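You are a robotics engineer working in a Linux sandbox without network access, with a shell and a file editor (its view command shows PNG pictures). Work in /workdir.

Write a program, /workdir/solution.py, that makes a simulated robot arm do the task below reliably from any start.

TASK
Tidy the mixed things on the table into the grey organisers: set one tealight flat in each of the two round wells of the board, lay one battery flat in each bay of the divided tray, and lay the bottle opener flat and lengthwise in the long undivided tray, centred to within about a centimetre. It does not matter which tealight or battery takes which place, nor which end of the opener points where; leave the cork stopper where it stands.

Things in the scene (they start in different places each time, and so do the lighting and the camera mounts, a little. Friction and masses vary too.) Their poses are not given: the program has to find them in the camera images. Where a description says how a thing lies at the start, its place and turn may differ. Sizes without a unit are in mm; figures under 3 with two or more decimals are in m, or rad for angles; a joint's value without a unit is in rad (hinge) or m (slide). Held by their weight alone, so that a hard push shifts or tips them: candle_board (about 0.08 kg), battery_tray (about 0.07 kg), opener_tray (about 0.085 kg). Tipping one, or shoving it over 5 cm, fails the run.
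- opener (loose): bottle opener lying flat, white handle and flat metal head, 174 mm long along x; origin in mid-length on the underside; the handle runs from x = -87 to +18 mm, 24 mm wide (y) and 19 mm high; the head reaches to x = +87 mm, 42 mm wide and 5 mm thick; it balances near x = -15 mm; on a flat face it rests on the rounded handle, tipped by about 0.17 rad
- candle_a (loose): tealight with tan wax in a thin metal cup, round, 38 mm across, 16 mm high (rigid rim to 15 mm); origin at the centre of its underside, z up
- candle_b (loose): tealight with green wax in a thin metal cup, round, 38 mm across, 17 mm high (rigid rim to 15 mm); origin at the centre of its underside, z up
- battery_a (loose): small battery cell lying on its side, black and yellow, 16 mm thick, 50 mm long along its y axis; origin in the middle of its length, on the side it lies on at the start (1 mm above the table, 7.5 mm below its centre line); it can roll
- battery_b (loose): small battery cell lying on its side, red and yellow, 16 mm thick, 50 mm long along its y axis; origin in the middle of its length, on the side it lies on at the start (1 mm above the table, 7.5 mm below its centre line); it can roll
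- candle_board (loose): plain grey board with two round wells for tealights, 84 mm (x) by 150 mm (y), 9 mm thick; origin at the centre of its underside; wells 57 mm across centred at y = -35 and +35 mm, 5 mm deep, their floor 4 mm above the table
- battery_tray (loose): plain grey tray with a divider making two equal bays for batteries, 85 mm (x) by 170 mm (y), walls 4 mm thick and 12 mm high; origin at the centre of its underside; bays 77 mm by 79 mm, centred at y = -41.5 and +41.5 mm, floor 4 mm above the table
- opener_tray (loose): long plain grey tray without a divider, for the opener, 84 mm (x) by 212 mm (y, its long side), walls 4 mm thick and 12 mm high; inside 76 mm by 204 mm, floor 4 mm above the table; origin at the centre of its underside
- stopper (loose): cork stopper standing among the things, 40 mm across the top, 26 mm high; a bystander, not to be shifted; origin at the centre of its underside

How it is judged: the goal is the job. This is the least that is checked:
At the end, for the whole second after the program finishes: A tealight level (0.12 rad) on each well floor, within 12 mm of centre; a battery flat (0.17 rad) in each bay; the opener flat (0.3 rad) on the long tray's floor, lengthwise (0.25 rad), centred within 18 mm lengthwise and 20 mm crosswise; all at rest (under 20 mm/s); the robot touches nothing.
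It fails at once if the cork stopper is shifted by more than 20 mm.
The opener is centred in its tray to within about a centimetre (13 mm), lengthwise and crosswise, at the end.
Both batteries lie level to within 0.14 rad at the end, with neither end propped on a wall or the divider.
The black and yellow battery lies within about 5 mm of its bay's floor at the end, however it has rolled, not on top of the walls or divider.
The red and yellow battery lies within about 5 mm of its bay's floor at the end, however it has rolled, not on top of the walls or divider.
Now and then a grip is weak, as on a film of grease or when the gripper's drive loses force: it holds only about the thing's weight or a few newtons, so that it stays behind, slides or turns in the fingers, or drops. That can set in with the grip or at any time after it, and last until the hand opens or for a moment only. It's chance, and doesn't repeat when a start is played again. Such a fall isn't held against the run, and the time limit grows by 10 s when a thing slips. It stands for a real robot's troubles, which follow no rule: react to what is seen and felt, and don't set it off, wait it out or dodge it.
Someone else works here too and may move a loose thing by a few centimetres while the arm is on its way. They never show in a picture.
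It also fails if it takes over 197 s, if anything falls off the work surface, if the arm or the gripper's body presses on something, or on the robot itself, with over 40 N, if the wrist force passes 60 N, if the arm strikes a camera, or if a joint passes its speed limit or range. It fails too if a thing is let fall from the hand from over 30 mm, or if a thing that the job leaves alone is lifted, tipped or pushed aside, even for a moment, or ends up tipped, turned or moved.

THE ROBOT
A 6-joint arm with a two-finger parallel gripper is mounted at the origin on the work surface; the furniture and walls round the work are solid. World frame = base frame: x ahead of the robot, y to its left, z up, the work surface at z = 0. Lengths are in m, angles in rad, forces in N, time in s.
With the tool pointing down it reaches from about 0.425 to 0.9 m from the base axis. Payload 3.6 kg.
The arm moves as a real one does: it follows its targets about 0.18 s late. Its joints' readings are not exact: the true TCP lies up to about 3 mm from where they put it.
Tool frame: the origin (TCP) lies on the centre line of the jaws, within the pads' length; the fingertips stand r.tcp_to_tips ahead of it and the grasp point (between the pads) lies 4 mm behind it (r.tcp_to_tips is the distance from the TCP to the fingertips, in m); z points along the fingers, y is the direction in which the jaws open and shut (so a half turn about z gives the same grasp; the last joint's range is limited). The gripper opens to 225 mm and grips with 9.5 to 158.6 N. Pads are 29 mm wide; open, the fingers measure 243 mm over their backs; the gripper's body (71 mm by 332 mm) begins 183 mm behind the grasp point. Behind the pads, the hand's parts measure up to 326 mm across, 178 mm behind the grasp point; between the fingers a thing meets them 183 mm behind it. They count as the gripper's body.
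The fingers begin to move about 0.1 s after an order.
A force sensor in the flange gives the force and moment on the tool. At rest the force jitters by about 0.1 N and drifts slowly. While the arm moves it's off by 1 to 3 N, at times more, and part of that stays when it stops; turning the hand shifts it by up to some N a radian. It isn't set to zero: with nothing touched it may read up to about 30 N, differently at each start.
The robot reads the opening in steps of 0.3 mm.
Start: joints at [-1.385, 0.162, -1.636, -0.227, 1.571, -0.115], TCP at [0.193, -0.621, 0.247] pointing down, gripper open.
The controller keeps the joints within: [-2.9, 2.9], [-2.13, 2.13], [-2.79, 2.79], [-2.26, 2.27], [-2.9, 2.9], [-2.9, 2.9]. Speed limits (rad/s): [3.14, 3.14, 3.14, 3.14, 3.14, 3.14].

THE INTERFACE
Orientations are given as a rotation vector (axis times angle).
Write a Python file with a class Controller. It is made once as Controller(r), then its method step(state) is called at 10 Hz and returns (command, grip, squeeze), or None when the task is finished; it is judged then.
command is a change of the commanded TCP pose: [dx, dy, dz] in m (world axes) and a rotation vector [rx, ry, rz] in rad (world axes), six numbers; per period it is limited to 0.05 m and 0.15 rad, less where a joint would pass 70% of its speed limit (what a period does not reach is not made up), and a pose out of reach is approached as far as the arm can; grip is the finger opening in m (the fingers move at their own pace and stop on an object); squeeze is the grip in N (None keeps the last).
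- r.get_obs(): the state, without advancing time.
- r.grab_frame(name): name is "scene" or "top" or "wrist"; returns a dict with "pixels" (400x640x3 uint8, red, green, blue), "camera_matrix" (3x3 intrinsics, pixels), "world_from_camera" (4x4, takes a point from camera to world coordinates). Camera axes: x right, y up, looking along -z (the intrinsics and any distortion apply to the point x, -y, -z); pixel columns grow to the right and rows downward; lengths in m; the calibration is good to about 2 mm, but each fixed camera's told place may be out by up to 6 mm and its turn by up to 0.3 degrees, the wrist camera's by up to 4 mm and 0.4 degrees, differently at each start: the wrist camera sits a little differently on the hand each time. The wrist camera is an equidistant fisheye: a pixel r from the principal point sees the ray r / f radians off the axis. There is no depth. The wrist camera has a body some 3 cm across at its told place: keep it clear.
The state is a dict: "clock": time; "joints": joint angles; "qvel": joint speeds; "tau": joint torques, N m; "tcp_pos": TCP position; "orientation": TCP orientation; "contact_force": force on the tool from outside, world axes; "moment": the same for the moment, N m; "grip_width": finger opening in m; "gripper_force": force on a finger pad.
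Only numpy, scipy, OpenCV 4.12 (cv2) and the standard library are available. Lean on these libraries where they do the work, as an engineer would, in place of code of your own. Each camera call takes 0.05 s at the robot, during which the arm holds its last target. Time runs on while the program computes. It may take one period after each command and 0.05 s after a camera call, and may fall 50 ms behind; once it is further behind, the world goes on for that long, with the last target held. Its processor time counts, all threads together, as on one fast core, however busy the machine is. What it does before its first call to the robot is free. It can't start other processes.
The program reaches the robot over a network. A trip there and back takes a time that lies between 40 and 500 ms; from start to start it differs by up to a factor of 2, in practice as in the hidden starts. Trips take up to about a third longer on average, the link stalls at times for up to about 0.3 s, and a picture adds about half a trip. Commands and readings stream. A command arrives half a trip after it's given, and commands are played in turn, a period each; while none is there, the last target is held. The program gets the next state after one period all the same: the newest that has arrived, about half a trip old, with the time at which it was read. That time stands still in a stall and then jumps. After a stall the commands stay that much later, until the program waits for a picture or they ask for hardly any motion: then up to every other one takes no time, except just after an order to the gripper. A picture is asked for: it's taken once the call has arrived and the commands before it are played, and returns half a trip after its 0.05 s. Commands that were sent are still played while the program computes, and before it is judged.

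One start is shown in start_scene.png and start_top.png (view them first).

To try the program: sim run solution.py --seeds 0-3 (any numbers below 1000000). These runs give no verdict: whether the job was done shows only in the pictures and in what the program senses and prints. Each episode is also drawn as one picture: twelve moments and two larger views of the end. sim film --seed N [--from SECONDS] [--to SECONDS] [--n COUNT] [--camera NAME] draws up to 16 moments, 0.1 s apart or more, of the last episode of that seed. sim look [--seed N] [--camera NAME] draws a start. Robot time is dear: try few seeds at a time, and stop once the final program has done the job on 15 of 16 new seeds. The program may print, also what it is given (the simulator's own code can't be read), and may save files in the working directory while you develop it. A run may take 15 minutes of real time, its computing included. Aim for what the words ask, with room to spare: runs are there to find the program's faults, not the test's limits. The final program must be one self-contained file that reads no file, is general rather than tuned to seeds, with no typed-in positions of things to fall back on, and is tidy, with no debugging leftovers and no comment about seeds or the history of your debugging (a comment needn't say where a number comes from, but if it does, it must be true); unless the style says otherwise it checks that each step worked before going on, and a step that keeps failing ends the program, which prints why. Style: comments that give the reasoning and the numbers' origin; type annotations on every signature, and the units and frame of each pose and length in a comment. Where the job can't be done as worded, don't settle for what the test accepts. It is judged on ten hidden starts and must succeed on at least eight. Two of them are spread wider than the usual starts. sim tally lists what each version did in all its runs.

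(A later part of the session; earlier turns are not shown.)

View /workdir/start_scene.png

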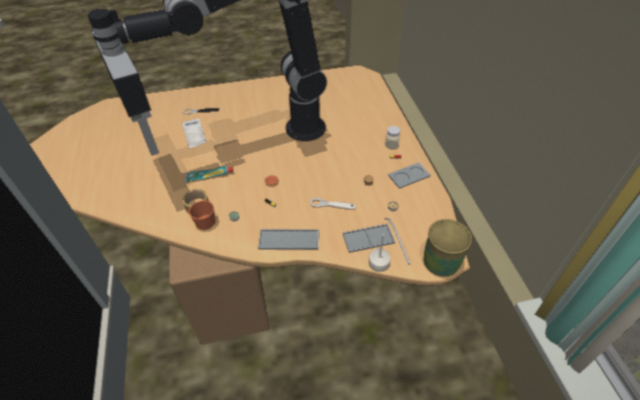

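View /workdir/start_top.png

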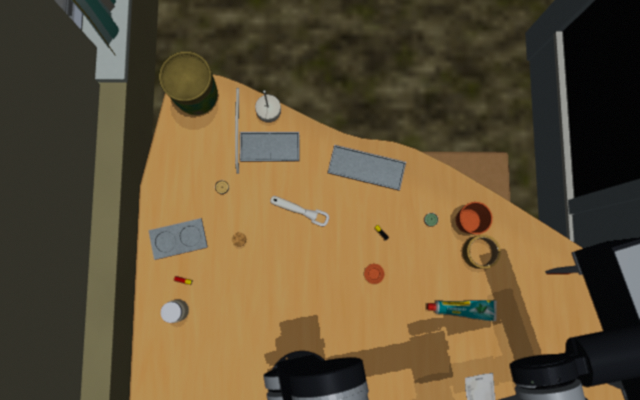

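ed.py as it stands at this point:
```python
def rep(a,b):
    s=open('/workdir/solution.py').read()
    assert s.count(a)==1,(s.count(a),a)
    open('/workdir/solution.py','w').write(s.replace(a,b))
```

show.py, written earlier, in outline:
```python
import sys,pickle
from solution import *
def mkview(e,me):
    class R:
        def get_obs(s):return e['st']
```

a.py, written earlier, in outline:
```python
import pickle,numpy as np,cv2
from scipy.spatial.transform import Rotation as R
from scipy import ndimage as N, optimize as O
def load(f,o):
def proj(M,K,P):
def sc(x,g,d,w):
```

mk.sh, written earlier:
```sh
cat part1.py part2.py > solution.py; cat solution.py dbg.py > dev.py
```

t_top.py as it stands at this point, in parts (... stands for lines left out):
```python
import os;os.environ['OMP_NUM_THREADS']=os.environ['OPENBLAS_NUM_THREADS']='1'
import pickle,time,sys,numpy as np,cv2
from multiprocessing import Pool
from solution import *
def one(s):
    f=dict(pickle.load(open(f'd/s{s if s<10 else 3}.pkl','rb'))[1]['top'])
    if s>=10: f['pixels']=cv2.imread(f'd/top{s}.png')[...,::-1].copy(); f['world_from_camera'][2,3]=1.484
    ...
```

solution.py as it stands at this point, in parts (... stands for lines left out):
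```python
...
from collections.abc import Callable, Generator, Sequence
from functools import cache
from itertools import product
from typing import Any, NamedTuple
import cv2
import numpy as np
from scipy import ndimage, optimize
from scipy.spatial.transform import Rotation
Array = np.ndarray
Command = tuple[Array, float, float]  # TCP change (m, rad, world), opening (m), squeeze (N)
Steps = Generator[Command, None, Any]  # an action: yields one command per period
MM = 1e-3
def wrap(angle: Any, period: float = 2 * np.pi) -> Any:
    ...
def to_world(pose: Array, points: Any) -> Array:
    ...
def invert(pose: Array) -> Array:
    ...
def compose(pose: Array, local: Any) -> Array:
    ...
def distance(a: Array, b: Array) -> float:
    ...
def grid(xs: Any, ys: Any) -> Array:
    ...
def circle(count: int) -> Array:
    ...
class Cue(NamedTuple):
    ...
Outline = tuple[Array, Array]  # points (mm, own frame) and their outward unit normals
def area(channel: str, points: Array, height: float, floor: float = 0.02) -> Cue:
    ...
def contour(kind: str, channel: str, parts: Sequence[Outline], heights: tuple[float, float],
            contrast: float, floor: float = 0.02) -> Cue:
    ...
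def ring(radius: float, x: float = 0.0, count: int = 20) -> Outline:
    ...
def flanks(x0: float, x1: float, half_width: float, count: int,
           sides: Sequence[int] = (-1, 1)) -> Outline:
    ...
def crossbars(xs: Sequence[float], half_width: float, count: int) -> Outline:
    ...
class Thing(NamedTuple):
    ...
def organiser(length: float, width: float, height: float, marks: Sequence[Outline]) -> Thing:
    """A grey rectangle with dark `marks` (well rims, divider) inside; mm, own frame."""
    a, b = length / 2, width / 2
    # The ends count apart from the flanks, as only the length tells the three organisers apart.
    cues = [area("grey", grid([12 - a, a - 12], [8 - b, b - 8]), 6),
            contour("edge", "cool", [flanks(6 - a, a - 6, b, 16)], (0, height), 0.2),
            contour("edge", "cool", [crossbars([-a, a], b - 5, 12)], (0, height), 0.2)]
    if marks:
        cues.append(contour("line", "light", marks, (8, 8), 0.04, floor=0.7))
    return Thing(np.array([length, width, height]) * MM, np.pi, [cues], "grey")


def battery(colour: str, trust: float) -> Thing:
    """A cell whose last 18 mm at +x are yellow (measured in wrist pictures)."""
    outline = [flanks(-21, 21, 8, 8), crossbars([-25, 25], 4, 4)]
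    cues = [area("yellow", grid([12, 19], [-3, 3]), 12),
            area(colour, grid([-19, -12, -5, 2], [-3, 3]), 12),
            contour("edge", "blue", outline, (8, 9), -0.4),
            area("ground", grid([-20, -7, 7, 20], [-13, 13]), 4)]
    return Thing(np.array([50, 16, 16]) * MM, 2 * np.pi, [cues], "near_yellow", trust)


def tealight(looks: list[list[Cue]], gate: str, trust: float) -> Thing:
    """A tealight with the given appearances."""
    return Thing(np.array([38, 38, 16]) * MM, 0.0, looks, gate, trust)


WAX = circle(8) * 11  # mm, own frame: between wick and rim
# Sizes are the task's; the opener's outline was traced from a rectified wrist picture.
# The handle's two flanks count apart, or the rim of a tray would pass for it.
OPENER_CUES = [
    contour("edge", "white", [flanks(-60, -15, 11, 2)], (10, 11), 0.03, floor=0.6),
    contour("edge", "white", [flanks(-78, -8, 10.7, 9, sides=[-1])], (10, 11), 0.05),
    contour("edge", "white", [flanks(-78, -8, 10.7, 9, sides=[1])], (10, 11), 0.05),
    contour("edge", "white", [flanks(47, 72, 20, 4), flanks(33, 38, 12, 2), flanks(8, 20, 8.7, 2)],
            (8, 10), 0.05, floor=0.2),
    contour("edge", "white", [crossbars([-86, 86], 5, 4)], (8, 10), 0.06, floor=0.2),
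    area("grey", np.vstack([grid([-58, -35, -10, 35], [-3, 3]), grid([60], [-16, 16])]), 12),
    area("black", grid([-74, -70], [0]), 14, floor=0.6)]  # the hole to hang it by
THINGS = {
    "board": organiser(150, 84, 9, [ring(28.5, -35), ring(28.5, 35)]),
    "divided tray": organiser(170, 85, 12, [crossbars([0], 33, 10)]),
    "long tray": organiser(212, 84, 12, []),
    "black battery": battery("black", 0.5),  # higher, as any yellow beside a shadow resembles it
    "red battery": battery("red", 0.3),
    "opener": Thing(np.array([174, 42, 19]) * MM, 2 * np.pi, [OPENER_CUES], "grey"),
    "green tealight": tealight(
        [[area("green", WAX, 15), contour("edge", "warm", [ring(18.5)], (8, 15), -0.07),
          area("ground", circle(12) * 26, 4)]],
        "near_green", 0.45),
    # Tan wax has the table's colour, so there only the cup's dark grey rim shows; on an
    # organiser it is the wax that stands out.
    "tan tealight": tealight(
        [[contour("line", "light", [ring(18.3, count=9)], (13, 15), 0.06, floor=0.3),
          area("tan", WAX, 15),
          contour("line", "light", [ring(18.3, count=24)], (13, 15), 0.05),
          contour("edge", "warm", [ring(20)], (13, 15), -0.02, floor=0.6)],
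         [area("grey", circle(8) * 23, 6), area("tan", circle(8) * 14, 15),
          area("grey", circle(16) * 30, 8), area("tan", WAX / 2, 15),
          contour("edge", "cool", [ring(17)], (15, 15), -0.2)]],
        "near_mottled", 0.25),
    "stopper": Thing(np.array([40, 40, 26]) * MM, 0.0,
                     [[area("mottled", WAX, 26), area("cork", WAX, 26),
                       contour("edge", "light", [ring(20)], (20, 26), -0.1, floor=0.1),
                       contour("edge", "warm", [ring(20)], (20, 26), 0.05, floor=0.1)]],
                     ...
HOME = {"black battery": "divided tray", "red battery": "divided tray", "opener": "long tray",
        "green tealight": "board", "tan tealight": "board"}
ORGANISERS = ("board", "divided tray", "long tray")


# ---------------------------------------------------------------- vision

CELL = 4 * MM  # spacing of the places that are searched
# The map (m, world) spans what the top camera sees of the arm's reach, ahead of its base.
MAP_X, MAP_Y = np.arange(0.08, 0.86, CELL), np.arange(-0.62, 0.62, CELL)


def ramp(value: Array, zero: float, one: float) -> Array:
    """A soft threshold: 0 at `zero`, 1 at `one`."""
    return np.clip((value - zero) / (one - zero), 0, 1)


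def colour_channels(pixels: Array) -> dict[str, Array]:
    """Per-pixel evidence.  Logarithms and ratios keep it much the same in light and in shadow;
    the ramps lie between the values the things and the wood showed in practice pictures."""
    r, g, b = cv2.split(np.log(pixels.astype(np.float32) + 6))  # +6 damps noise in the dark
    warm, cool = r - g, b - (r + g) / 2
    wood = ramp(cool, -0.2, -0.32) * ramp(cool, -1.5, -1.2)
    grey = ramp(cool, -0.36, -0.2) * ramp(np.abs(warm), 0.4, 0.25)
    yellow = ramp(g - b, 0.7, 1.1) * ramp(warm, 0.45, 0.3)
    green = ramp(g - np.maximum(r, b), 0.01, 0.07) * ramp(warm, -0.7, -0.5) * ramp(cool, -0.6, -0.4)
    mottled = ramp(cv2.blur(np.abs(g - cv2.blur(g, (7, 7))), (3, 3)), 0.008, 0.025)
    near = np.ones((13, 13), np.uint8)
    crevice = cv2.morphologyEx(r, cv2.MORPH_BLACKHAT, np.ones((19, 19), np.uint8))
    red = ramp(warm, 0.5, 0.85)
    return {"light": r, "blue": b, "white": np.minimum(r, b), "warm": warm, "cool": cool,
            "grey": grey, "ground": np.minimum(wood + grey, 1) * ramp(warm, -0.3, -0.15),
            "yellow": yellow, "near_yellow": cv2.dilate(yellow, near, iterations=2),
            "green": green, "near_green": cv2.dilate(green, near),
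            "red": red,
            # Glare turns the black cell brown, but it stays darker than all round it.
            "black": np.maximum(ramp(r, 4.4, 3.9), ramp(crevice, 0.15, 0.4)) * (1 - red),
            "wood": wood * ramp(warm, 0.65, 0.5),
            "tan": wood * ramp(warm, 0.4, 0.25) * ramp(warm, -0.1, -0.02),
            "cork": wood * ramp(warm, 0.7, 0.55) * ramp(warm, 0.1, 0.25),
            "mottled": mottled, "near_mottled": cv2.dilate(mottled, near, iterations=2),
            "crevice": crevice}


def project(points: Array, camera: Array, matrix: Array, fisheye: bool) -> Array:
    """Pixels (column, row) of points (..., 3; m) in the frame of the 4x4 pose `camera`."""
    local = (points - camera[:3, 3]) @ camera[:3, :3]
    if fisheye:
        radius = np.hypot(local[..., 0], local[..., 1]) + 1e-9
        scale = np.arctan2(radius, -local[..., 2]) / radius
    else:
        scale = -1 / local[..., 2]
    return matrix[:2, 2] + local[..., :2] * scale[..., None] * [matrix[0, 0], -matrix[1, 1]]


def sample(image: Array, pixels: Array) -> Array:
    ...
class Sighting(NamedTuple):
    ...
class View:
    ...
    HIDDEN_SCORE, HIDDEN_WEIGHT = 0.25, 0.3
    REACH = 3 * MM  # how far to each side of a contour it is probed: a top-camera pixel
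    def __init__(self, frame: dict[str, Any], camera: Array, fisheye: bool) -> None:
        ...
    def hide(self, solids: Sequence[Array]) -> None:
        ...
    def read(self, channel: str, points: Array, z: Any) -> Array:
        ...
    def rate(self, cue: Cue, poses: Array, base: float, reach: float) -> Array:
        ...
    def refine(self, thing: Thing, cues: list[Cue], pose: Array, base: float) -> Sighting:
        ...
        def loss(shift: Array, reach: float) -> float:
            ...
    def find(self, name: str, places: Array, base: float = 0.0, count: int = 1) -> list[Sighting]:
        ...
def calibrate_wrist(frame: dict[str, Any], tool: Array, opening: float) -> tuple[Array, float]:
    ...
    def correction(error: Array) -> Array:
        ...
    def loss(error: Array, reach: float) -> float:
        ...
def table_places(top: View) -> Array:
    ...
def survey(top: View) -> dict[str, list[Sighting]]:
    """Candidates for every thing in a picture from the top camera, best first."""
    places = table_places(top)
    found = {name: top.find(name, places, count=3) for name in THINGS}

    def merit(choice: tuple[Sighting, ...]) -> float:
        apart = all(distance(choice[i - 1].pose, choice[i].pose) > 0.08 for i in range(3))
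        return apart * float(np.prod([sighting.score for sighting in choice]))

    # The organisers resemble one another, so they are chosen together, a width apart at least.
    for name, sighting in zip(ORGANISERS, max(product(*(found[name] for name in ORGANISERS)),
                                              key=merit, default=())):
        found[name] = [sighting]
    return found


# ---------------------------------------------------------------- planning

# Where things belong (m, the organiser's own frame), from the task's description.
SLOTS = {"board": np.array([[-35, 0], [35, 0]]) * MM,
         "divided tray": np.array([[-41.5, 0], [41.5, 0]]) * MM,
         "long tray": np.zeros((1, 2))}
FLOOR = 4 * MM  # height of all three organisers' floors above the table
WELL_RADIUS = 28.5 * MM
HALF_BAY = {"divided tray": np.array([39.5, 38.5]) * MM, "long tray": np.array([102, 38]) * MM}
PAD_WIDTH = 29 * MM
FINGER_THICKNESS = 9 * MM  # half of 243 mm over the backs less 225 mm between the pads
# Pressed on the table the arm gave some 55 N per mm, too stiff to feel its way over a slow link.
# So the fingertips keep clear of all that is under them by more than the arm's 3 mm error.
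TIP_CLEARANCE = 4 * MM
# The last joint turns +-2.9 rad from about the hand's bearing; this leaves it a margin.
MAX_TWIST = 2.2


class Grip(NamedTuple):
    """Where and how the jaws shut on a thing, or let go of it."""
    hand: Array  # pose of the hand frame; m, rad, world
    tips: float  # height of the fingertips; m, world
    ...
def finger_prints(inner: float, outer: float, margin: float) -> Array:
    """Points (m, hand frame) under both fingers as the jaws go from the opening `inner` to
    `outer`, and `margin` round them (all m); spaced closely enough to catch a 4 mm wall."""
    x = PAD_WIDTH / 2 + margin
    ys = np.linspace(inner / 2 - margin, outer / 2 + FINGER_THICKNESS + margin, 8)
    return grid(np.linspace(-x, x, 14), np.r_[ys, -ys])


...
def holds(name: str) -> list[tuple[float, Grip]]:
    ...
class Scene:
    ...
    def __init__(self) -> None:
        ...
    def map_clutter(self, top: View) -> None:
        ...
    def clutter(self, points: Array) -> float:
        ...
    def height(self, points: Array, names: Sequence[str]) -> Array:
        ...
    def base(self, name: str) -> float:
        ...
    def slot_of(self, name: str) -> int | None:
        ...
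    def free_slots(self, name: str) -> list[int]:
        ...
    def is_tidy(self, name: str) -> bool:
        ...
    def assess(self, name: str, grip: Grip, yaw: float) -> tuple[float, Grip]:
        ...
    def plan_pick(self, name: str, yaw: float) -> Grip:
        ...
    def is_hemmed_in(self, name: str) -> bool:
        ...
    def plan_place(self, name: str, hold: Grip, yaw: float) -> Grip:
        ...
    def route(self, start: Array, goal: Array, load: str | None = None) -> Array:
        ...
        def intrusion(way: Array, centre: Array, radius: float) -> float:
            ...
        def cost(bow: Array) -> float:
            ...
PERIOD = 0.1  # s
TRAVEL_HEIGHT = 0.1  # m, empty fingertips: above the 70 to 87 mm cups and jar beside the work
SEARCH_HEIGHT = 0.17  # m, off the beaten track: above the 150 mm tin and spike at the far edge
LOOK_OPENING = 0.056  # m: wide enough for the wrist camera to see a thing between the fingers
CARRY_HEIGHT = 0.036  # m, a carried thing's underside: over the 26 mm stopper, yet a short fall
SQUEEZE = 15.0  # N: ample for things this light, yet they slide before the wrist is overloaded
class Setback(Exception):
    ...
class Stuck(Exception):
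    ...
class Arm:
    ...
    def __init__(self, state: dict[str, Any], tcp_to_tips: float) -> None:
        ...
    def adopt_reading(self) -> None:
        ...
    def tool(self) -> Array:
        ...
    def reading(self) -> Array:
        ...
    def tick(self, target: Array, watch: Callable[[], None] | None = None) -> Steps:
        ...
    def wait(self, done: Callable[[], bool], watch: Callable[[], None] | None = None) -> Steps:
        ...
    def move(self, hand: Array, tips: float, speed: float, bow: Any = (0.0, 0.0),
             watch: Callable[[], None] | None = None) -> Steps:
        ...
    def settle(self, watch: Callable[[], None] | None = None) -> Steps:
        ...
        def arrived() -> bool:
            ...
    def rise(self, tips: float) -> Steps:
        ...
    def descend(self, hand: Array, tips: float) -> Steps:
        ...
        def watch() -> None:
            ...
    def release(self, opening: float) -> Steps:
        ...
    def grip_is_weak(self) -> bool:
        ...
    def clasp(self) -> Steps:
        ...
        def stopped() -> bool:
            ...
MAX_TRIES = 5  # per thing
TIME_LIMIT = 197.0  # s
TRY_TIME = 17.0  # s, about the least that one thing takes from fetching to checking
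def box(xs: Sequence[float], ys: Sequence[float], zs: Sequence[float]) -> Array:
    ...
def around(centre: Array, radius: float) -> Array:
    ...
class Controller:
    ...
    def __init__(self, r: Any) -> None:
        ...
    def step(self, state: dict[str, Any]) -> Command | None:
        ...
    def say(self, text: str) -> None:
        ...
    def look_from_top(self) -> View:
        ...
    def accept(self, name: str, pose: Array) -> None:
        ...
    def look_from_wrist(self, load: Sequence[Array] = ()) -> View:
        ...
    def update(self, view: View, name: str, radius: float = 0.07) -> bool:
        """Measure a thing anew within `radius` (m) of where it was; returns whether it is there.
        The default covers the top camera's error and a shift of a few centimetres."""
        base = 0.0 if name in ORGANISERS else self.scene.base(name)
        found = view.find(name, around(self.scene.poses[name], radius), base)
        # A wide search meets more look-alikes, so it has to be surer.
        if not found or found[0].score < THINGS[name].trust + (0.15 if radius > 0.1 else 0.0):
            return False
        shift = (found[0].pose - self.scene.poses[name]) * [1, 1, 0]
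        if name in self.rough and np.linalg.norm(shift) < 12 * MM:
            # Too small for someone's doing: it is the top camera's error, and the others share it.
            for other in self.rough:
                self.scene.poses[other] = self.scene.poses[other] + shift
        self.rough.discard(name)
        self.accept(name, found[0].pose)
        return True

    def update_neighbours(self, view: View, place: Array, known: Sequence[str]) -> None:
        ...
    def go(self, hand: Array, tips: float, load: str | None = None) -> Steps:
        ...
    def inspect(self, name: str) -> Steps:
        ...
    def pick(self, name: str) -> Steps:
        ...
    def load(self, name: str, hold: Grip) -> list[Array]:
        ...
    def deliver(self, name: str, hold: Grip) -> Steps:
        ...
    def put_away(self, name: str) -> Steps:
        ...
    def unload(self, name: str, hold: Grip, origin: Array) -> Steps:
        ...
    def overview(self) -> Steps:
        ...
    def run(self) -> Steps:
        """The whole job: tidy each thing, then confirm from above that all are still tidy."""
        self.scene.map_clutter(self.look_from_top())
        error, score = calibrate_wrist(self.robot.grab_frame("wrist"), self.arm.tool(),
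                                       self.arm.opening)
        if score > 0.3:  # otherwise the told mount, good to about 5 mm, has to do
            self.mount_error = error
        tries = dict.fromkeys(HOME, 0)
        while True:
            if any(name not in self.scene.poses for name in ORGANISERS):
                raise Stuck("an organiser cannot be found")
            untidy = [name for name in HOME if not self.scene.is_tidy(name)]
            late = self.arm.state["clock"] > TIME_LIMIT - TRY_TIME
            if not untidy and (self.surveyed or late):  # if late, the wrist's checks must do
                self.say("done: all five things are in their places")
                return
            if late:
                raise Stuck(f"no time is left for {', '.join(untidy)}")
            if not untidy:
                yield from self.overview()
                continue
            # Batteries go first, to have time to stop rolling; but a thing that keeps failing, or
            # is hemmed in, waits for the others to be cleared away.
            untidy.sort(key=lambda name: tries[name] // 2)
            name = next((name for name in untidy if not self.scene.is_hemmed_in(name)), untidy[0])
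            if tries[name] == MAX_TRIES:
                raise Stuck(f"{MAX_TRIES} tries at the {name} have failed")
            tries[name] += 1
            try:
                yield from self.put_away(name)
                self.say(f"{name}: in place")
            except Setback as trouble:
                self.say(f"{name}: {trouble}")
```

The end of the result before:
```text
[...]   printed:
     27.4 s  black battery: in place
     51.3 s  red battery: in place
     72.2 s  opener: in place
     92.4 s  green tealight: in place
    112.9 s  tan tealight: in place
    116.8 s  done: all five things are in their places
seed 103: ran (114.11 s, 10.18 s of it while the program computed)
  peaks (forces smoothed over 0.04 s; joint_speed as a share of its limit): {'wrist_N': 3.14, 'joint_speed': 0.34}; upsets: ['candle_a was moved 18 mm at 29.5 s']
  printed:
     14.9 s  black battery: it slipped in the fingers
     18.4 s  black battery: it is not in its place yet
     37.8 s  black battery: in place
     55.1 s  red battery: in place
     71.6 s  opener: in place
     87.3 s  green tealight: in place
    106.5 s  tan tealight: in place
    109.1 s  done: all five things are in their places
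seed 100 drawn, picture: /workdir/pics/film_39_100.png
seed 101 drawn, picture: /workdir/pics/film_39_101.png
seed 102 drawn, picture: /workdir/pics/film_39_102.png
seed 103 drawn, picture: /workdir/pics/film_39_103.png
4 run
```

```bash
cd /workdir; cp solution.py /tmp/before.py; python3 - <<'E'
from ed import rep
rep('''(all m); spaced closely enough to catch a 4 mm wall."""''','''(all m)."""''')
rep("# The map (m, world) spans what the top camera sees of the arm's reach, ahead of its base.","# The map (m, world) spans the part of the table ahead of the arm that the top camera sees.")
rep('''WELL_RADIUS = 28.5 * MM
''','''WELL_RADIUS = 28.5 * MM
# Half the inside of a tray's slot (m, along x and y of its own frame).
''')
rep("PAD_WIDTH = 29 * MM\n","PAD_WIDTH = 29 * MM  # along x of the hand frame\n")
rep('''showed in practice pictures."""''','''showed in practice pictures.

    "warm" is red against green and "cool" is blue against both; "crevice" is how much darker a
    narrow spot is than its surroundings; "ground" is whatever a thing can lie on.
    """''')
rep('''    hand: Array  # pose of the hand frame; m, rad, world
    tips: float  # height of the fingertips; m, world''','''    hand: Array  # pose of the hand frame; m, rad, world (for a "hold", the thing's own frame)
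    tips: float  # height of the fingertips; m, in the same frame''')
rep("A cell whose last 18 mm at +x are yellow (measured in wrist pictures).","A cell that is yellow over about 18 mm at its +x end, as wrist pictures show.")
import ast
def code(f):
    t=ast.parse(open(f).read())
    for n in ast.walk(t):
        if isinstance(n,(ast.FunctionDef,ast.ClassDef,ast.Module)) and ast.get_docstring(n): n.body=n.body[1:]
        if isinstance(n,ast.FunctionDef): assert n.returns and all(a.annotation or a.arg=='self' for a in n.args.args),n.name
    return ast.dump(t)
print('same code:',code('solution.py')==code('/tmp/before.py'))
E
sim run solution.py --seeds 104-109 | grep -v -e ': in place' -e printed
```

```text
same code: True
seed 104: ran (95.94 s, 8.39 s of it while the program computed)
  peaks (forces smoothed over 0.04 s; joint_speed as a share of its limit): {'wrist_N': 4.24, 'joint_speed': 0.25}
     90.4 s  done: all five things are in their places
seed 105: ran (104.35 s, 8.48 s of it while the program computed)
  peaks (forces smoothed over 0.04 s; joint_speed as a share of its limit): {'wrist_N': 3.48, 'joint_speed': 0.32}; upsets: ['candle_a was moved 29 mm at 6.9 s']
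    100.8 s  done: all five things are in their places
seed 106: ran (120.84 s, 6.89 s of it while the program computed)
  peaks (forces smoothed over 0.04 s; joint_speed as a share of its limit): {'wrist_N': 4.26, 'joint_speed': 0.38}
     69.9 s  green tealight: it is not under the hand
     73.8 s  green tealight: it is not under the hand
     83.5 s  tan tealight: it slipped in the fingers
     87.3 s  tan tealight: it is not in its place yet
    111.8 s  green tealight: it is not under the hand
    115.5 s  green tealight: it is not under the hand
    119.4 s  green tealight: it is not under the hand
    119.4 s  giving up: 5 tries at the green tealight have failed
seed 107: ran (112.88 s, 9.97 s of it while the program computed)
  peaks (forces smoothed over 0.04 s; joint_speed as a share of its limit): {'wrist_N': 3.35, 'joint_speed': 0.29}
    107.8 s  done: all five things are in their places
seed 108: ran (112.9 s, 8.46 s of it while the program computed)
  peaks (forces smoothed over 0.04 s; joint_speed as a share of its limit): {'wrist_N': 4.68, 'joint_speed': 0.44}; upsets: ['candle_a was moved 27 mm at 9.4 s']
    108.0 s  done: all five things are in their places
seed 109: ran (114.22 s, 9.03 s of it while the program computed)
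  peaks (forces smoothed over 0.04 s; joint_speed as a share of its limit): {'wrist_N': 4.05, 'joint_speed': 0.33}
    108.8 s  done: all five things are in their places
seed 104 drawn, picture: /workdir/pics/film_45_104.png
seed 105 drawn, picture: /workdir/pics/film_45_105.png
seed 106 drawn, picture: /workdir/pics/film_45_106.png
seed 107 drawn, picture: /workdir/pics/film_45_107.png
seed 108 drawn, picture: /workdir/pics/film_45_108.png
seed 109 drawn, picture: /workdir/pics/film_45_109.png
6 run
```

```bash
cd /workdir; sh mk.sh; cat dev.py - > deve.py <<'E'
HOME={'green tealight':'board',**HOME}
_E=Controller
class Controller(_E):
    def say(s,t):
        super().say(t); s.end=1
    def step(s,st): return None if getattr(s,'end',0) else super().step(st)
E
sim run deve.py --seeds 106 | tee o.txt; k=$(grep ' log ' o.txt | awk '{print $2}'); python3 show.py $k@0-20 | cut -c1-900
```

View /workdir/m.png

```text
seed 106: ran (13.1 s, 3.51 s of it while the program computed)
  peaks (forces smoothed over 0.04 s; joint_speed as a share of its limit): {'wrist_N': 3.22, 'joint_speed': 0.33}
  printed:
     11.4 s  green tealight: it is not under the hand
    log 85909
seed 106 drawn, picture: /workdir/pics/film_46_106.png
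1 run
0.0 board 0.77 496.5,-242.2,1.55 [1.   0.89 0.89 0.79]; divided tray 0.82 487.9,318.1,1.42 [1.   0.89 0.83 0.9 ]; long tray 0.87 643.0,-64.9,1.35 [1.   0.89 0.89]; black battery 0.91 407.5,-130.8,3.48 [1.   1.   0.82 1.  ]; red battery 0.92 416.7,-363.5,2.46 [1.   1.   0.84 1.  ]; opener 0.99 465.1,82.9,0.08 [1.   0.99 0.99 0.99 0.99 1.   1.  ]; green tealight 0.98 590.3,289.3,0.00 [1.   0.97 1.  ]; tan tealight 0.53 378.6,224.9,0.00 [0.5  1.   0.5  0.98]; stopper 0.27 414.5,147.1,0.00 [1.   1.   0.72 0.27]; 
0.0 
9.0 green tealight 0.81 592.8,291.0,0.00 [0.89 0.91 1.  ]; divided tray 0.35 488.5,322.8,1.43 [0.83 0.72 0.75 0.7 ]; 
11.0 green tealight 0.43 593.6,290.5,0.00 [0.51 0.83 1.  ];
```

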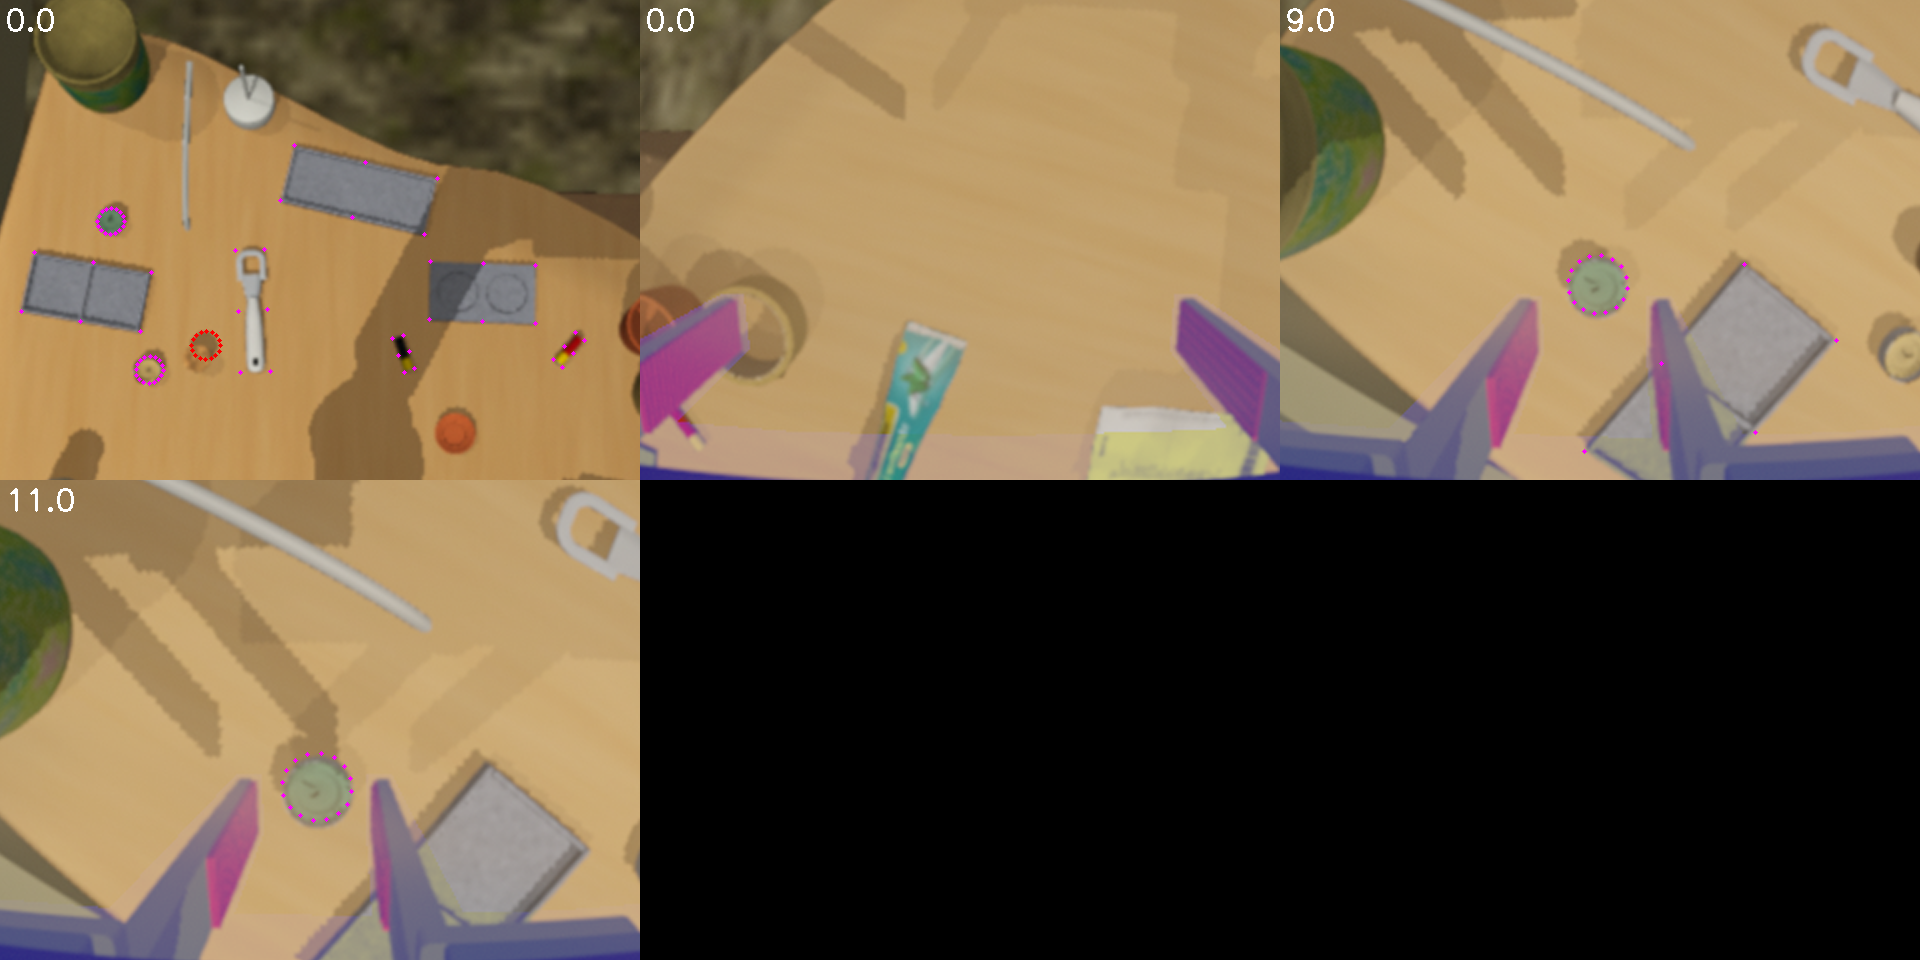

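```bash
cd /workdir; python3 - <<'E'
import pickle,glob,numpy as np,cv2
I=[]
for f in sorted(glob.glob('d/r*.pkl')):
    log,F,me=pickle.load(open(f,'rb'));p=F[3]['f']['pixels'];print(f,[p[y-2:y+3,315:325].mean((0,1)).round().astype(int).tolist() for y in(305,330,360,395)],p[390,20],(me[:3,3]*1e3).round(1))
    if any(k in f for k in('85909','19434','61539','41334')):I.append(p[...,::-1])
cv2.imwrite('m.png',np.vstack([np.hstack(I[:2]),np.hstack(I[2:])]))
E
```

View /workdir/m.png

```text
d/r11644.pkl [[80, 65, 46], [23, 24, 25], [23, 24, 25], [23, 24, 25]] [22 24 24] [1.7 1.5 2.6]
d/r19434.pkl [[159, 127, 81], [29, 29, 30], [27, 27, 29], [27, 27, 29]] [25 27 27] [1.5 1.5 0.2]
d/r21671.pkl [[192, 162, 111], [25, 26, 29], [25, 25, 28], [25, 25, 28]] [25 23 27] [-1.1  2.  -0.2]
d/r31424.pkl [[48, 43, 38], [26, 27, 30], [26, 27, 29], [25, 26, 29]] [24 24 27] [ 0.  -0.4 -2.9]
d/r32633.pkl [[42, 36, 31], [19, 20, 22], [19, 20, 22], [19, 19, 21]] [18 19 20] [ 0.1  0.6 -0.5]
d/r34656.pkl [[86, 74, 58], [32, 33, 36], [32, 33, 35], [31, 33, 35]] [31 33 33] [-0.5  0.3 -1.4]
d/r41334.pkl [[32, 28, 26], [25, 23, 22], [19, 19, 21], [16, 18, 20]] [13 15 17] [-0.6 -1.1  2.5]
d/r54452.pkl [[195, 160, 104], [31, 31, 34], [30, 31, 33], [30, 30, 33]] [28 29 31] [-1.   1.8 -2.5]
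d/r56989.pkl [[17, 19, 19], [19, 20, 21], [19, 20, 20], [18, 20, 20]] [19 19 21] [-0.7 -2.4 -1.4]
d/r61539.pkl [[89, 72, 49], [34, 29, 25], [23, 22, 22], [18, 19, 20]] [19 20 21] [-2.1 -0.1 -0.8]
d/r63326.pkl [[96, 90, 73], [18, 18, 20], [18, 18, 20], [17, 18, 19]] [18 20 21] [-1.5  0.9 -2.9]
d/r6636.pkl [[23, 24, 27], [22, 23, 26], [22, 23, 26], [21, 22, 25]] [22 22 26] [ 2.  -2.9  0.3]
d/r74242.pkl [[76, 62, 48], [19, 20, 21], [19, 20, 21], [19, 19, 20]] [18 20 20] [ 0.3  1.  -0.5]
d/r82153.pkl [[83, 88, 70], [22, 22, 24], [22, 22, 24], [21, 21, 23]] [20 20 23] [-1.2  2.4  1.2]
d/r85526.pkl [[21, 22, 23], [21, 22, 23], [20, 21, 23], [20, 21, 23]] [21 22 23] [-1.2 -2.6  0.5]
d/r85804.pkl [[56, 51, 47], [35, 34, 35], [30, 31, 33], [28, 29, 32]] [26 26 31] [-0.6  0.4 -1.2]
d/r85909.pkl [[71, 64, 59], [44, 39, 37], [31, 30, 32], [26, 27, 30]] [24 26 29] [-0.6 -0.  -1.2]
d/r94706.pkl [[164, 131, 86], [20, 21, 23], [20, 21, 23], [20, 21, 23]] [21 21 25] [-1.9  2.5  2.2]
```

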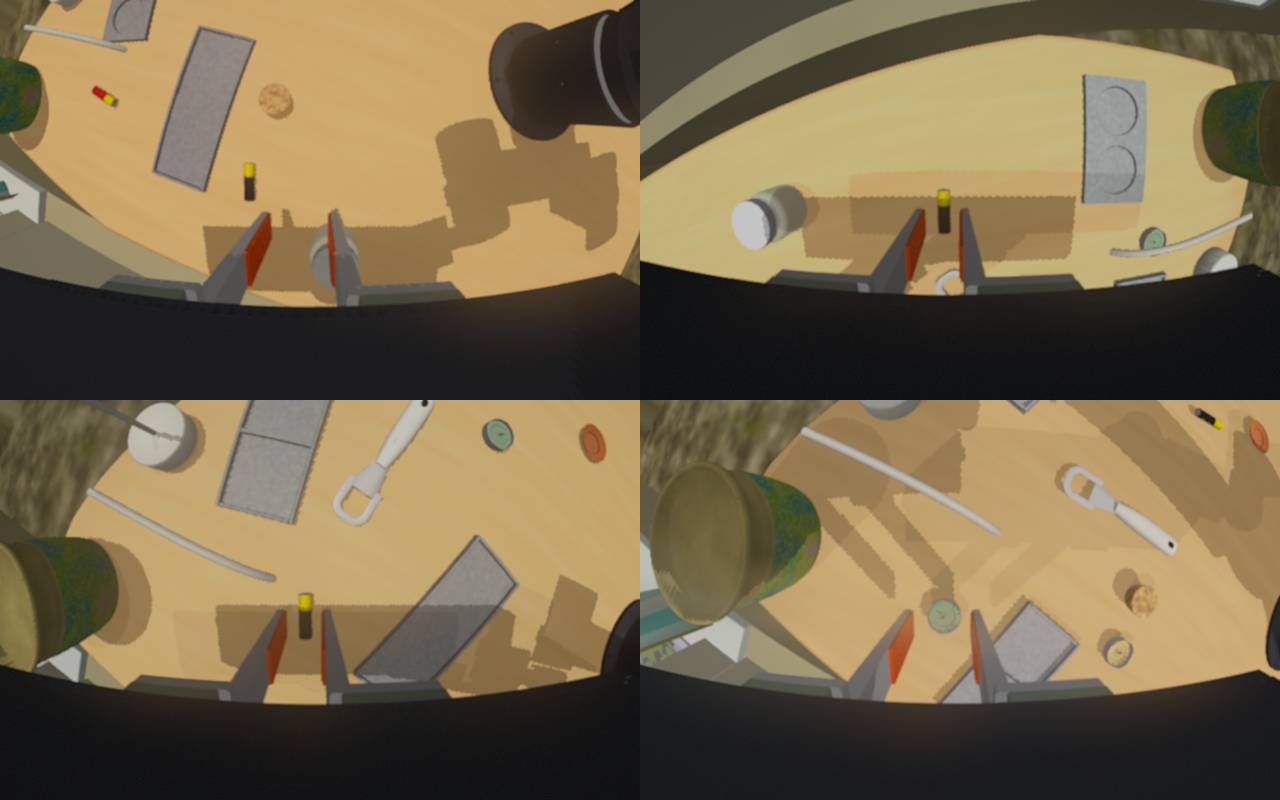

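```bash
cd /workdir; cat > t_h.py <<'E'
import os;os.environ['OMP_NUM_THREADS']=os.environ['OPENBLAS_NUM_THREADS']='1'
from show import *
import glob
from multiprocessing import Pool
A=float(sys.argv[1]);cv2.setNumThreads(1)
def haze(f):
    p=f['pixels'].astype('f');return {**f,'pixels':(p*(1-A)+A*cv2.GaussianBlur(p,None,25)).astype('u1')}
def one(fn):
    log,F,me=pickle.load(open(fn,'rb'));out=[]
    a=Arm(F[1]['st'],.008);m,s=calibrate_wrist(haze(F[1]['f']),a.tool(),a.opening);out.append(('cal',s,np.linalg.norm(((m-me)@[0,0,-.3,1])[:2])*1e3,0,fn[3:-4]))
    for e in F[:1]+F[2:24]:
        v=mkview({**e,'f':haze(e['f'])},me);S=survey(v) if e['cam']=='top' else None
        for n,c,base,L in e['fits']:
            if not L or L[0][1]<.5: continue
            r=S[n] if S else v.find(n,around(c,.07),base,2)
            out.append((e['cam']+' '+n,r[0].score if r else 0,distance(r[0].pose,L[0][0])*1e3 if r else 99,max([x.score for x in r if distance(x.pose,L[0][0])>.02],default=0),f"{fn[3:-4]}@{e['st']['clock']:.0f}"))
    return out
R=sum(Pool(4).map(one,glob.glob('d/r*.pkl')),[])
for n in sorted({r[0] for r in R}):
    L=sorted([r for r in R if r[0]==n],key=lambda r:r[1]);s=[r[1] for r in L]
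    print(f'{n:22s} n={len(L):3d} score pct0/5/50',np.percentile(s,[0,5,50]),'off>3mm',sum(r[2]>3 for r in L),f'false {max(r[3] for r in L):.2f}',[r[4] for r in L[:2]])
E
echo before; python3 t_h.py .4
python3 - <<'E'
from ed import rep
def between(a,b):
    s=open('solution.py').read();i=s.index(a);return s[i:s.index(b,i)]
rep(between("def colour_channels","def project"),'''def log_colours(pixels: Array) -> Sequence[Array]:
    """Logarithms of red, green and blue, whose differences change little in shadow."""
    return cv2.split(np.log(pixels + 6))  # +6 damps noise in the dark


def paints(pixels: Array) -> Array:
    """How grey, yellow, green and red each pixel is, from 0 to 1.  The ramps lie between the
    values that the things and the wood showed in practice pictures."""
    r, g, b = log_colours(pixels)
    warm, cool = r - g, b - (r + g) / 2
    return np.stack([
        ramp(cool, -0.36, -0.2) * ramp(np.abs(warm), 0.4, 0.25),
        ramp(g - b, 0.7, 1.1) * ramp(warm, 0.45, 0.3),
        ramp(g - np.maximum(r, b), 0.01, 0.07) * ramp(warm, -0.7, -0.5) * ramp(cool, -0.6, -0.4),
        ramp(warm, 0.5, 0.85)])


def colour_channels(pixels: Array) -> dict[str, Array]:
    """Per-pixel evidence for the cues.

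    "warm" is red against green and "cool" is blue against both; "crevice" is how much darker a
    narrow spot is than its surroundings; "ground" is whatever a thing can lie on.
    """
    pixels = pixels.astype(np.float32)
    # A smudge on the lens mixes the surroundings' colour into a thing's.  Where the smudges are
    # is unknown, so a paint counts if it shows as it is or with 35 % of haze taken out.
    clear = np.maximum((pixels - 0.35 * cv2.blur(pixels, (71, 71))) / 0.65, 45)
    grey, yellow, green, red = np.maximum(paints(pixels), paints(clear))
    r, g, b = log_colours(pixels)
    warm, cool = r - g, b - (r + g) / 2
    wood = ramp(cool, -0.2, -0.32) * ramp(cool, -1.5, -1.2)
    mottled = ramp(cv2.blur(np.abs(g - cv2.blur(g, (7, 7))), (3, 3)), 0.008, 0.025)
    crevice = cv2.morphologyEx(r, cv2.MORPH_BLACKHAT, np.ones((19, 19), np.uint8))
    near = np.ones((13, 13), np.uint8)
    return {"light": r, "blue": b, "white": np.minimum(r, b), "warm": warm, "cool": cool,
            "grey": grey, "ground": np.minimum(wood + grey, 1) * ramp(warm, -0.3, -0.15),
            "yellow": yellow, "near_yellow": cv2.dilate(yellow, near, iterations=2),
            "green": green, "near_green": cv2.dilate(green, near),
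            "red": red, "crevice": crevice,
            # Haze turns the black cell brown, but it stays darker than all round it.
            "black": np.maximum(ramp(r, 4.4, 3.9), ramp(crevice, 0.15, 0.4)) * (1 - red),
            "wood": wood * ramp(warm, 0.65, 0.5),
            "tan": wood * ramp(warm, 0.4, 0.25) * ramp(warm, -0.1, -0.02),
            "cork": wood * ramp(warm, 0.7, 0.55) * ramp(warm, 0.1, 0.25),
            "mottled": mottled, "near_mottled": cv2.dilate(mottled, near, iterations=2)}


''')
rep(between("        # A wide search meets","        if name in self.rough"),'''        if not found:
            return False
        shift = (found[0].pose - self.scene.poses[name]) * [1, 1, 0]
        agrees = np.linalg.norm(shift) < 12 * MM  # less than someone else would have moved it
        # A fit just where the thing was expected needs less proof; one from a wide search, which
        # meets more look-alikes, needs more.
        if found[0].score < THINGS[name].trust * (0.6 if agrees else 1.4 if radius > 0.1 else 1):
            return False
''')
rep('''        if name in self.rough and np.linalg.norm(shift) < 12 * MM:
            # Too small for someone's doing: it is the top camera's error, and the others share it.
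''','''        if name in self.rough and agrees:  # this is the top camera's error, which the others share
''')
rep("outline, (8, 9), -0.4)","outline, (8, 9), -0.25)")
rep("b, 16)], (0, height), 0.2)","b, 16)], (0, height), 0.15)");rep("12)], (0, height), 0.2)","12)], (0, height), 0.15)")
rep("(15, 15), -0.2)","(15, 15), -0.15)")
rep('''[ring(20)], (20, 26), -0.1, floor=0.1),
                       contour("edge", "warm", [ring(20)], (20, 26), 0.05, floor=0.1)''','''[ring(20)], (20, 26), -0.1, floor=0.5),
                       contour("edge", "warm", [ring(20)], (20, 26), 0.04)''')
E
echo after; python3 t_h.py .4; echo clear; python3 t_h.py 0; python3 t_top.py 0 50 > o.txt
```

View /workdir/m1.png

```text
before
cal                    n= 18 score pct0/5/50 [0.34 0.4  0.49] off>3mm 0 false 0.00 ['61539', '85909']
top black battery      n= 27 score pct0/5/50 [0.48 0.66 0.76] off>3mm 0 false 0.39 ['85804@100', '54452@0']
top board              n= 27 score pct0/5/50 [0.38 0.41 0.58] off>3mm 0 false 0.00 ['19434@105', '56989@106']
top divided tray       n= 27 score pct0/5/50 [0.27 0.31 0.54] off>3mm 1 false 0.00 ['85804@100', '85804@0']
top green tealight     n= 27 score pct0/5/50 [0.57 0.6  0.71] off>3mm 22 false 0.78 ['85804@0', '19434@105']
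top long tray          n= 27 score pct0/5/50 [0.48 0.5  0.69] off>3mm 0 false 0.00 ['19434@105', '19434@0']
top opener             n= 26 score pct0/5/50 [0.6  0.64 0.88] off>3mm 0 false 0.40 ['54452@0', '19434@0']
top red battery        n= 27 score pct0/5/50 [0.14 0.24 0.63] off>3mm 0 false 0.00 ['85804@100', '63326@0']
top stopper            n= 21 score pct0/5/50 [0.14 0.17 0.37] off>3mm 5 false 0.23 ['63326@0', '74242@0']
top tan tealight       n= 25 score pct0/5/50 [0.28 0.33 0.52] off>3mm 0 false 0.20 ['54452@109', '34656@68']
wrist black battery    n= 93 score pct0/5/50 [0.36 0.51 0.73] off>3mm 0 false 0.16 ['85804@38', '34656@38']
wrist board            n= 65 score pct0/5/50 [0.35 0.4  0.47] off>3mm 0 false 0.00 ['19434@31', '54452@40']
wrist divided tray     n= 83 score pct0/5/50 [0.35 0.36 0.42] off>3mm 0 false 0.00 ['19434@27', '6636@42']
wrist green tealight   n= 76 score pct0/5/50 [0.04 0.06 0.44] off>3mm 19 false 0.09 ['56989@59', '19434@68']
wrist long tray        n= 57 score pct0/5/50 [0.32 0.4  0.52] off>3mm 0 false 0.00 ['19434@64', '61539@10']
wrist opener           n= 62 score pct0/5/50 [0.54 0.6  0.78] off>3mm 0 false 0.21 ['31424@45', '32633@82']
wrist red battery      n= 69 score pct0/5/50 [0.07 0.11 0.58] off>3mm 1 false 0.12 ['61539@49', '61539@82']
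wrist stopper          n=  5 score pct0/5/50 [0.14 0.14 0.17] off>3mm 0 false 0.00 ['63326@52', '63326@55']
wrist tan tealight     n= 34 score pct0/5/50 [0.35 0.45 0.65] off>3mm 0 false 0.04 ['85804@26', '41334@30']
after
cal                    n= 18 score pct0/5/50 [0.34 0.4  0.49] off>3mm 0 false 0.00 ['61539', '85909']
top black battery      n= 27 score pct0/5/50 [0.61 0.8  0.88] off>3mm 0 false 0.38 ['85804@100', '54452@0']
top board              n= 27 score pct0/5/50 [0.56 0.59 0.67] off>3mm 0 false 0.00 ['85804@100', '54452@109']
top divided tray       n= 27 score pct0/5/50 [0.49 0.5  0.66] off>3mm 0 false 0.00 ['85804@0', '85804@100']
top green tealight     n= 27 score pct0/5/50 [0.67 0.75 0.92] off>3mm 2 false 0.81 ['41334@0', '41334@110']
top long tray          n= 27 score pct0/5/50 [0.76 0.77 0.81] off>3mm 0 false 0.00 ['94706@0', '63326@0']
top opener             n= 26 score pct0/5/50 [0.74 0.78 0.91] off>3mm 0 false 0.40 ['85804@100', '41334@110']
top red battery        n= 27 score pct0/5/50 [0.33 0.66 0.88] off>3mm 0 false 0.00 ['85804@0', '85804@100']
top stopper            n= 21 score pct0/5/50 [0.23 0.23 0.5 ] off>3mm 5 false 0.31 ['74242@0', '63326@0']
top tan tealight       n= 25 score pct0/5/50 [0.32 0.38 0.56] off>3mm 0 false 0.46 ['34656@68', '85909@0']
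wrist black battery    n= 93 score pct0/5/50 [0.45 0.61 0.85] off>3mm 0 false 0.19 ['85804@38', '34656@38']
wrist board            n= 65 score pct0/5/50 [0.46 0.47 0.57] off>3mm 0 false 0.00 ['19434@31', '85526@96']
wrist divided tray     n= 83 score pct0/5/50 [0.42 0.46 0.52] off>3mm 0 false 0.00 ['34656@17', '6636@42']
wrist green tealight   n= 76 score pct0/5/50 [0.48 0.56 0.79] off>3mm 0 false 0.00 ['41334@27', '41334@105']
wrist long tray        n= 57 score pct0/5/50 [0.42 0.47 0.64] off>3mm 0 false 0.00 ['61539@10', '85804@47']
wrist opener           n= 62 score pct0/5/50 [0.54 0.61 0.78] off>3mm 0 false 0.21 ['31424@45', '32633@82']
wrist red battery      n= 69 score pct0/5/50 [0.53 0.63 0.83] off>3mm 0 false 0.14 ['32633@8', '61539@67']
wrist stopper          n=  5 score pct0/5/50 [0.18 0.19 0.21] off>3mm 0 false 0.00 ['63326@52', '63326@55']
wrist tan tealight     n= 34 score pct0/5/50 [0.35 0.45 0.65] off>3mm 0 false 0.04 ['85804@26', '41334@30']
clear
cal                    n= 18 score pct0/5/50 [0.51 0.57 0.68] off>3mm 0 false 0.00 ['61539', '85909']
top black battery      n= 27 score pct0/5/50 [0.94 0.95 0.97] off>3mm 0 false 0.58 ['85804@100', '54452@0']
top board              n= 27 score pct0/5/50 [0.65 0.7  0.81] off>3mm 0 false 0.00 ['85804@100', '54452@109']
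top divided tray       n= 27 score pct0/5/50 [0.61 0.63 0.82] off>3mm 1 false 0.00 ['85804@100', '85804@0']
top green tealight     n= 27 score pct0/5/50 [0.76 0.9  0.98] off>3mm 0 false 0.60 ['41334@0', '34656@0']
top long tray          n= 27 score pct0/5/50 [0.89 0.9  0.92] off>3mm 0 false 0.00 ['94706@0', '63326@0']
top opener             n= 26 score pct0/5/50 [0.89 0.92 0.98] off>3mm 0 false 0.37 ['85804@100', '41334@110']
top red battery        n= 27 score pct0/5/50 [0.91 0.95 0.97] off>3mm 0 false 0.00 ['85804@100', '11644@0']
top stopper            n= 21 score pct0/5/50 [0.68 0.71 0.78] off>3mm 0 false 0.38 ['94706@0', '85526@106']
top tan tealight       n= 25 score pct0/5/50 [0.29 0.52 0.75] off>3mm 1 false 0.37 ['54452@109', '34656@68']
wrist black battery    n= 93 score pct0/5/50 [0.82 0.92 0.96] off>3mm 1 false 0.40 ['85804@43', '31424@24']
wrist board            n= 65 score pct0/5/50 [0.56 0.57 0.71] off>3mm 0 false 0.00 ['63326@115', '85526@96']
wrist divided tray     n= 83 score pct0/5/50 [0.57 0.6  0.68] off>3mm 0 false 0.00 ['21671@49', '21671@18']
wrist green tealight   n= 76 score pct0/5/50 [0.57 0.65 0.92] off>3mm 0 false 0.00 ['41334@27', '41334@72']
wrist long tray        n= 57 score pct0/5/50 [0.55 0.55 0.79] off>3mm 0 false 0.00 ['85804@47', '85804@55']
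wrist opener           n= 62 score pct0/5/50 [0.59 0.71 0.85] off>3mm 0 false 0.13 ['31424@45', '32633@82']
wrist red battery      n= 69 score pct0/5/50 [0.61 0.88 0.96] off>3mm 0 false 0.17 ['32633@8', '61539@67']
wrist stopper          n=  5 score pct0/5/50 [0.58 0.58 0.64] off>3mm 0 false 0.00 ['63326@55', '63326@52']
wrist tan tealight     n= 34 score pct0/5/50 [0.49 0.57 0.81] off>3mm 0 false 0.06 ['85804@26', '41334@30']
```

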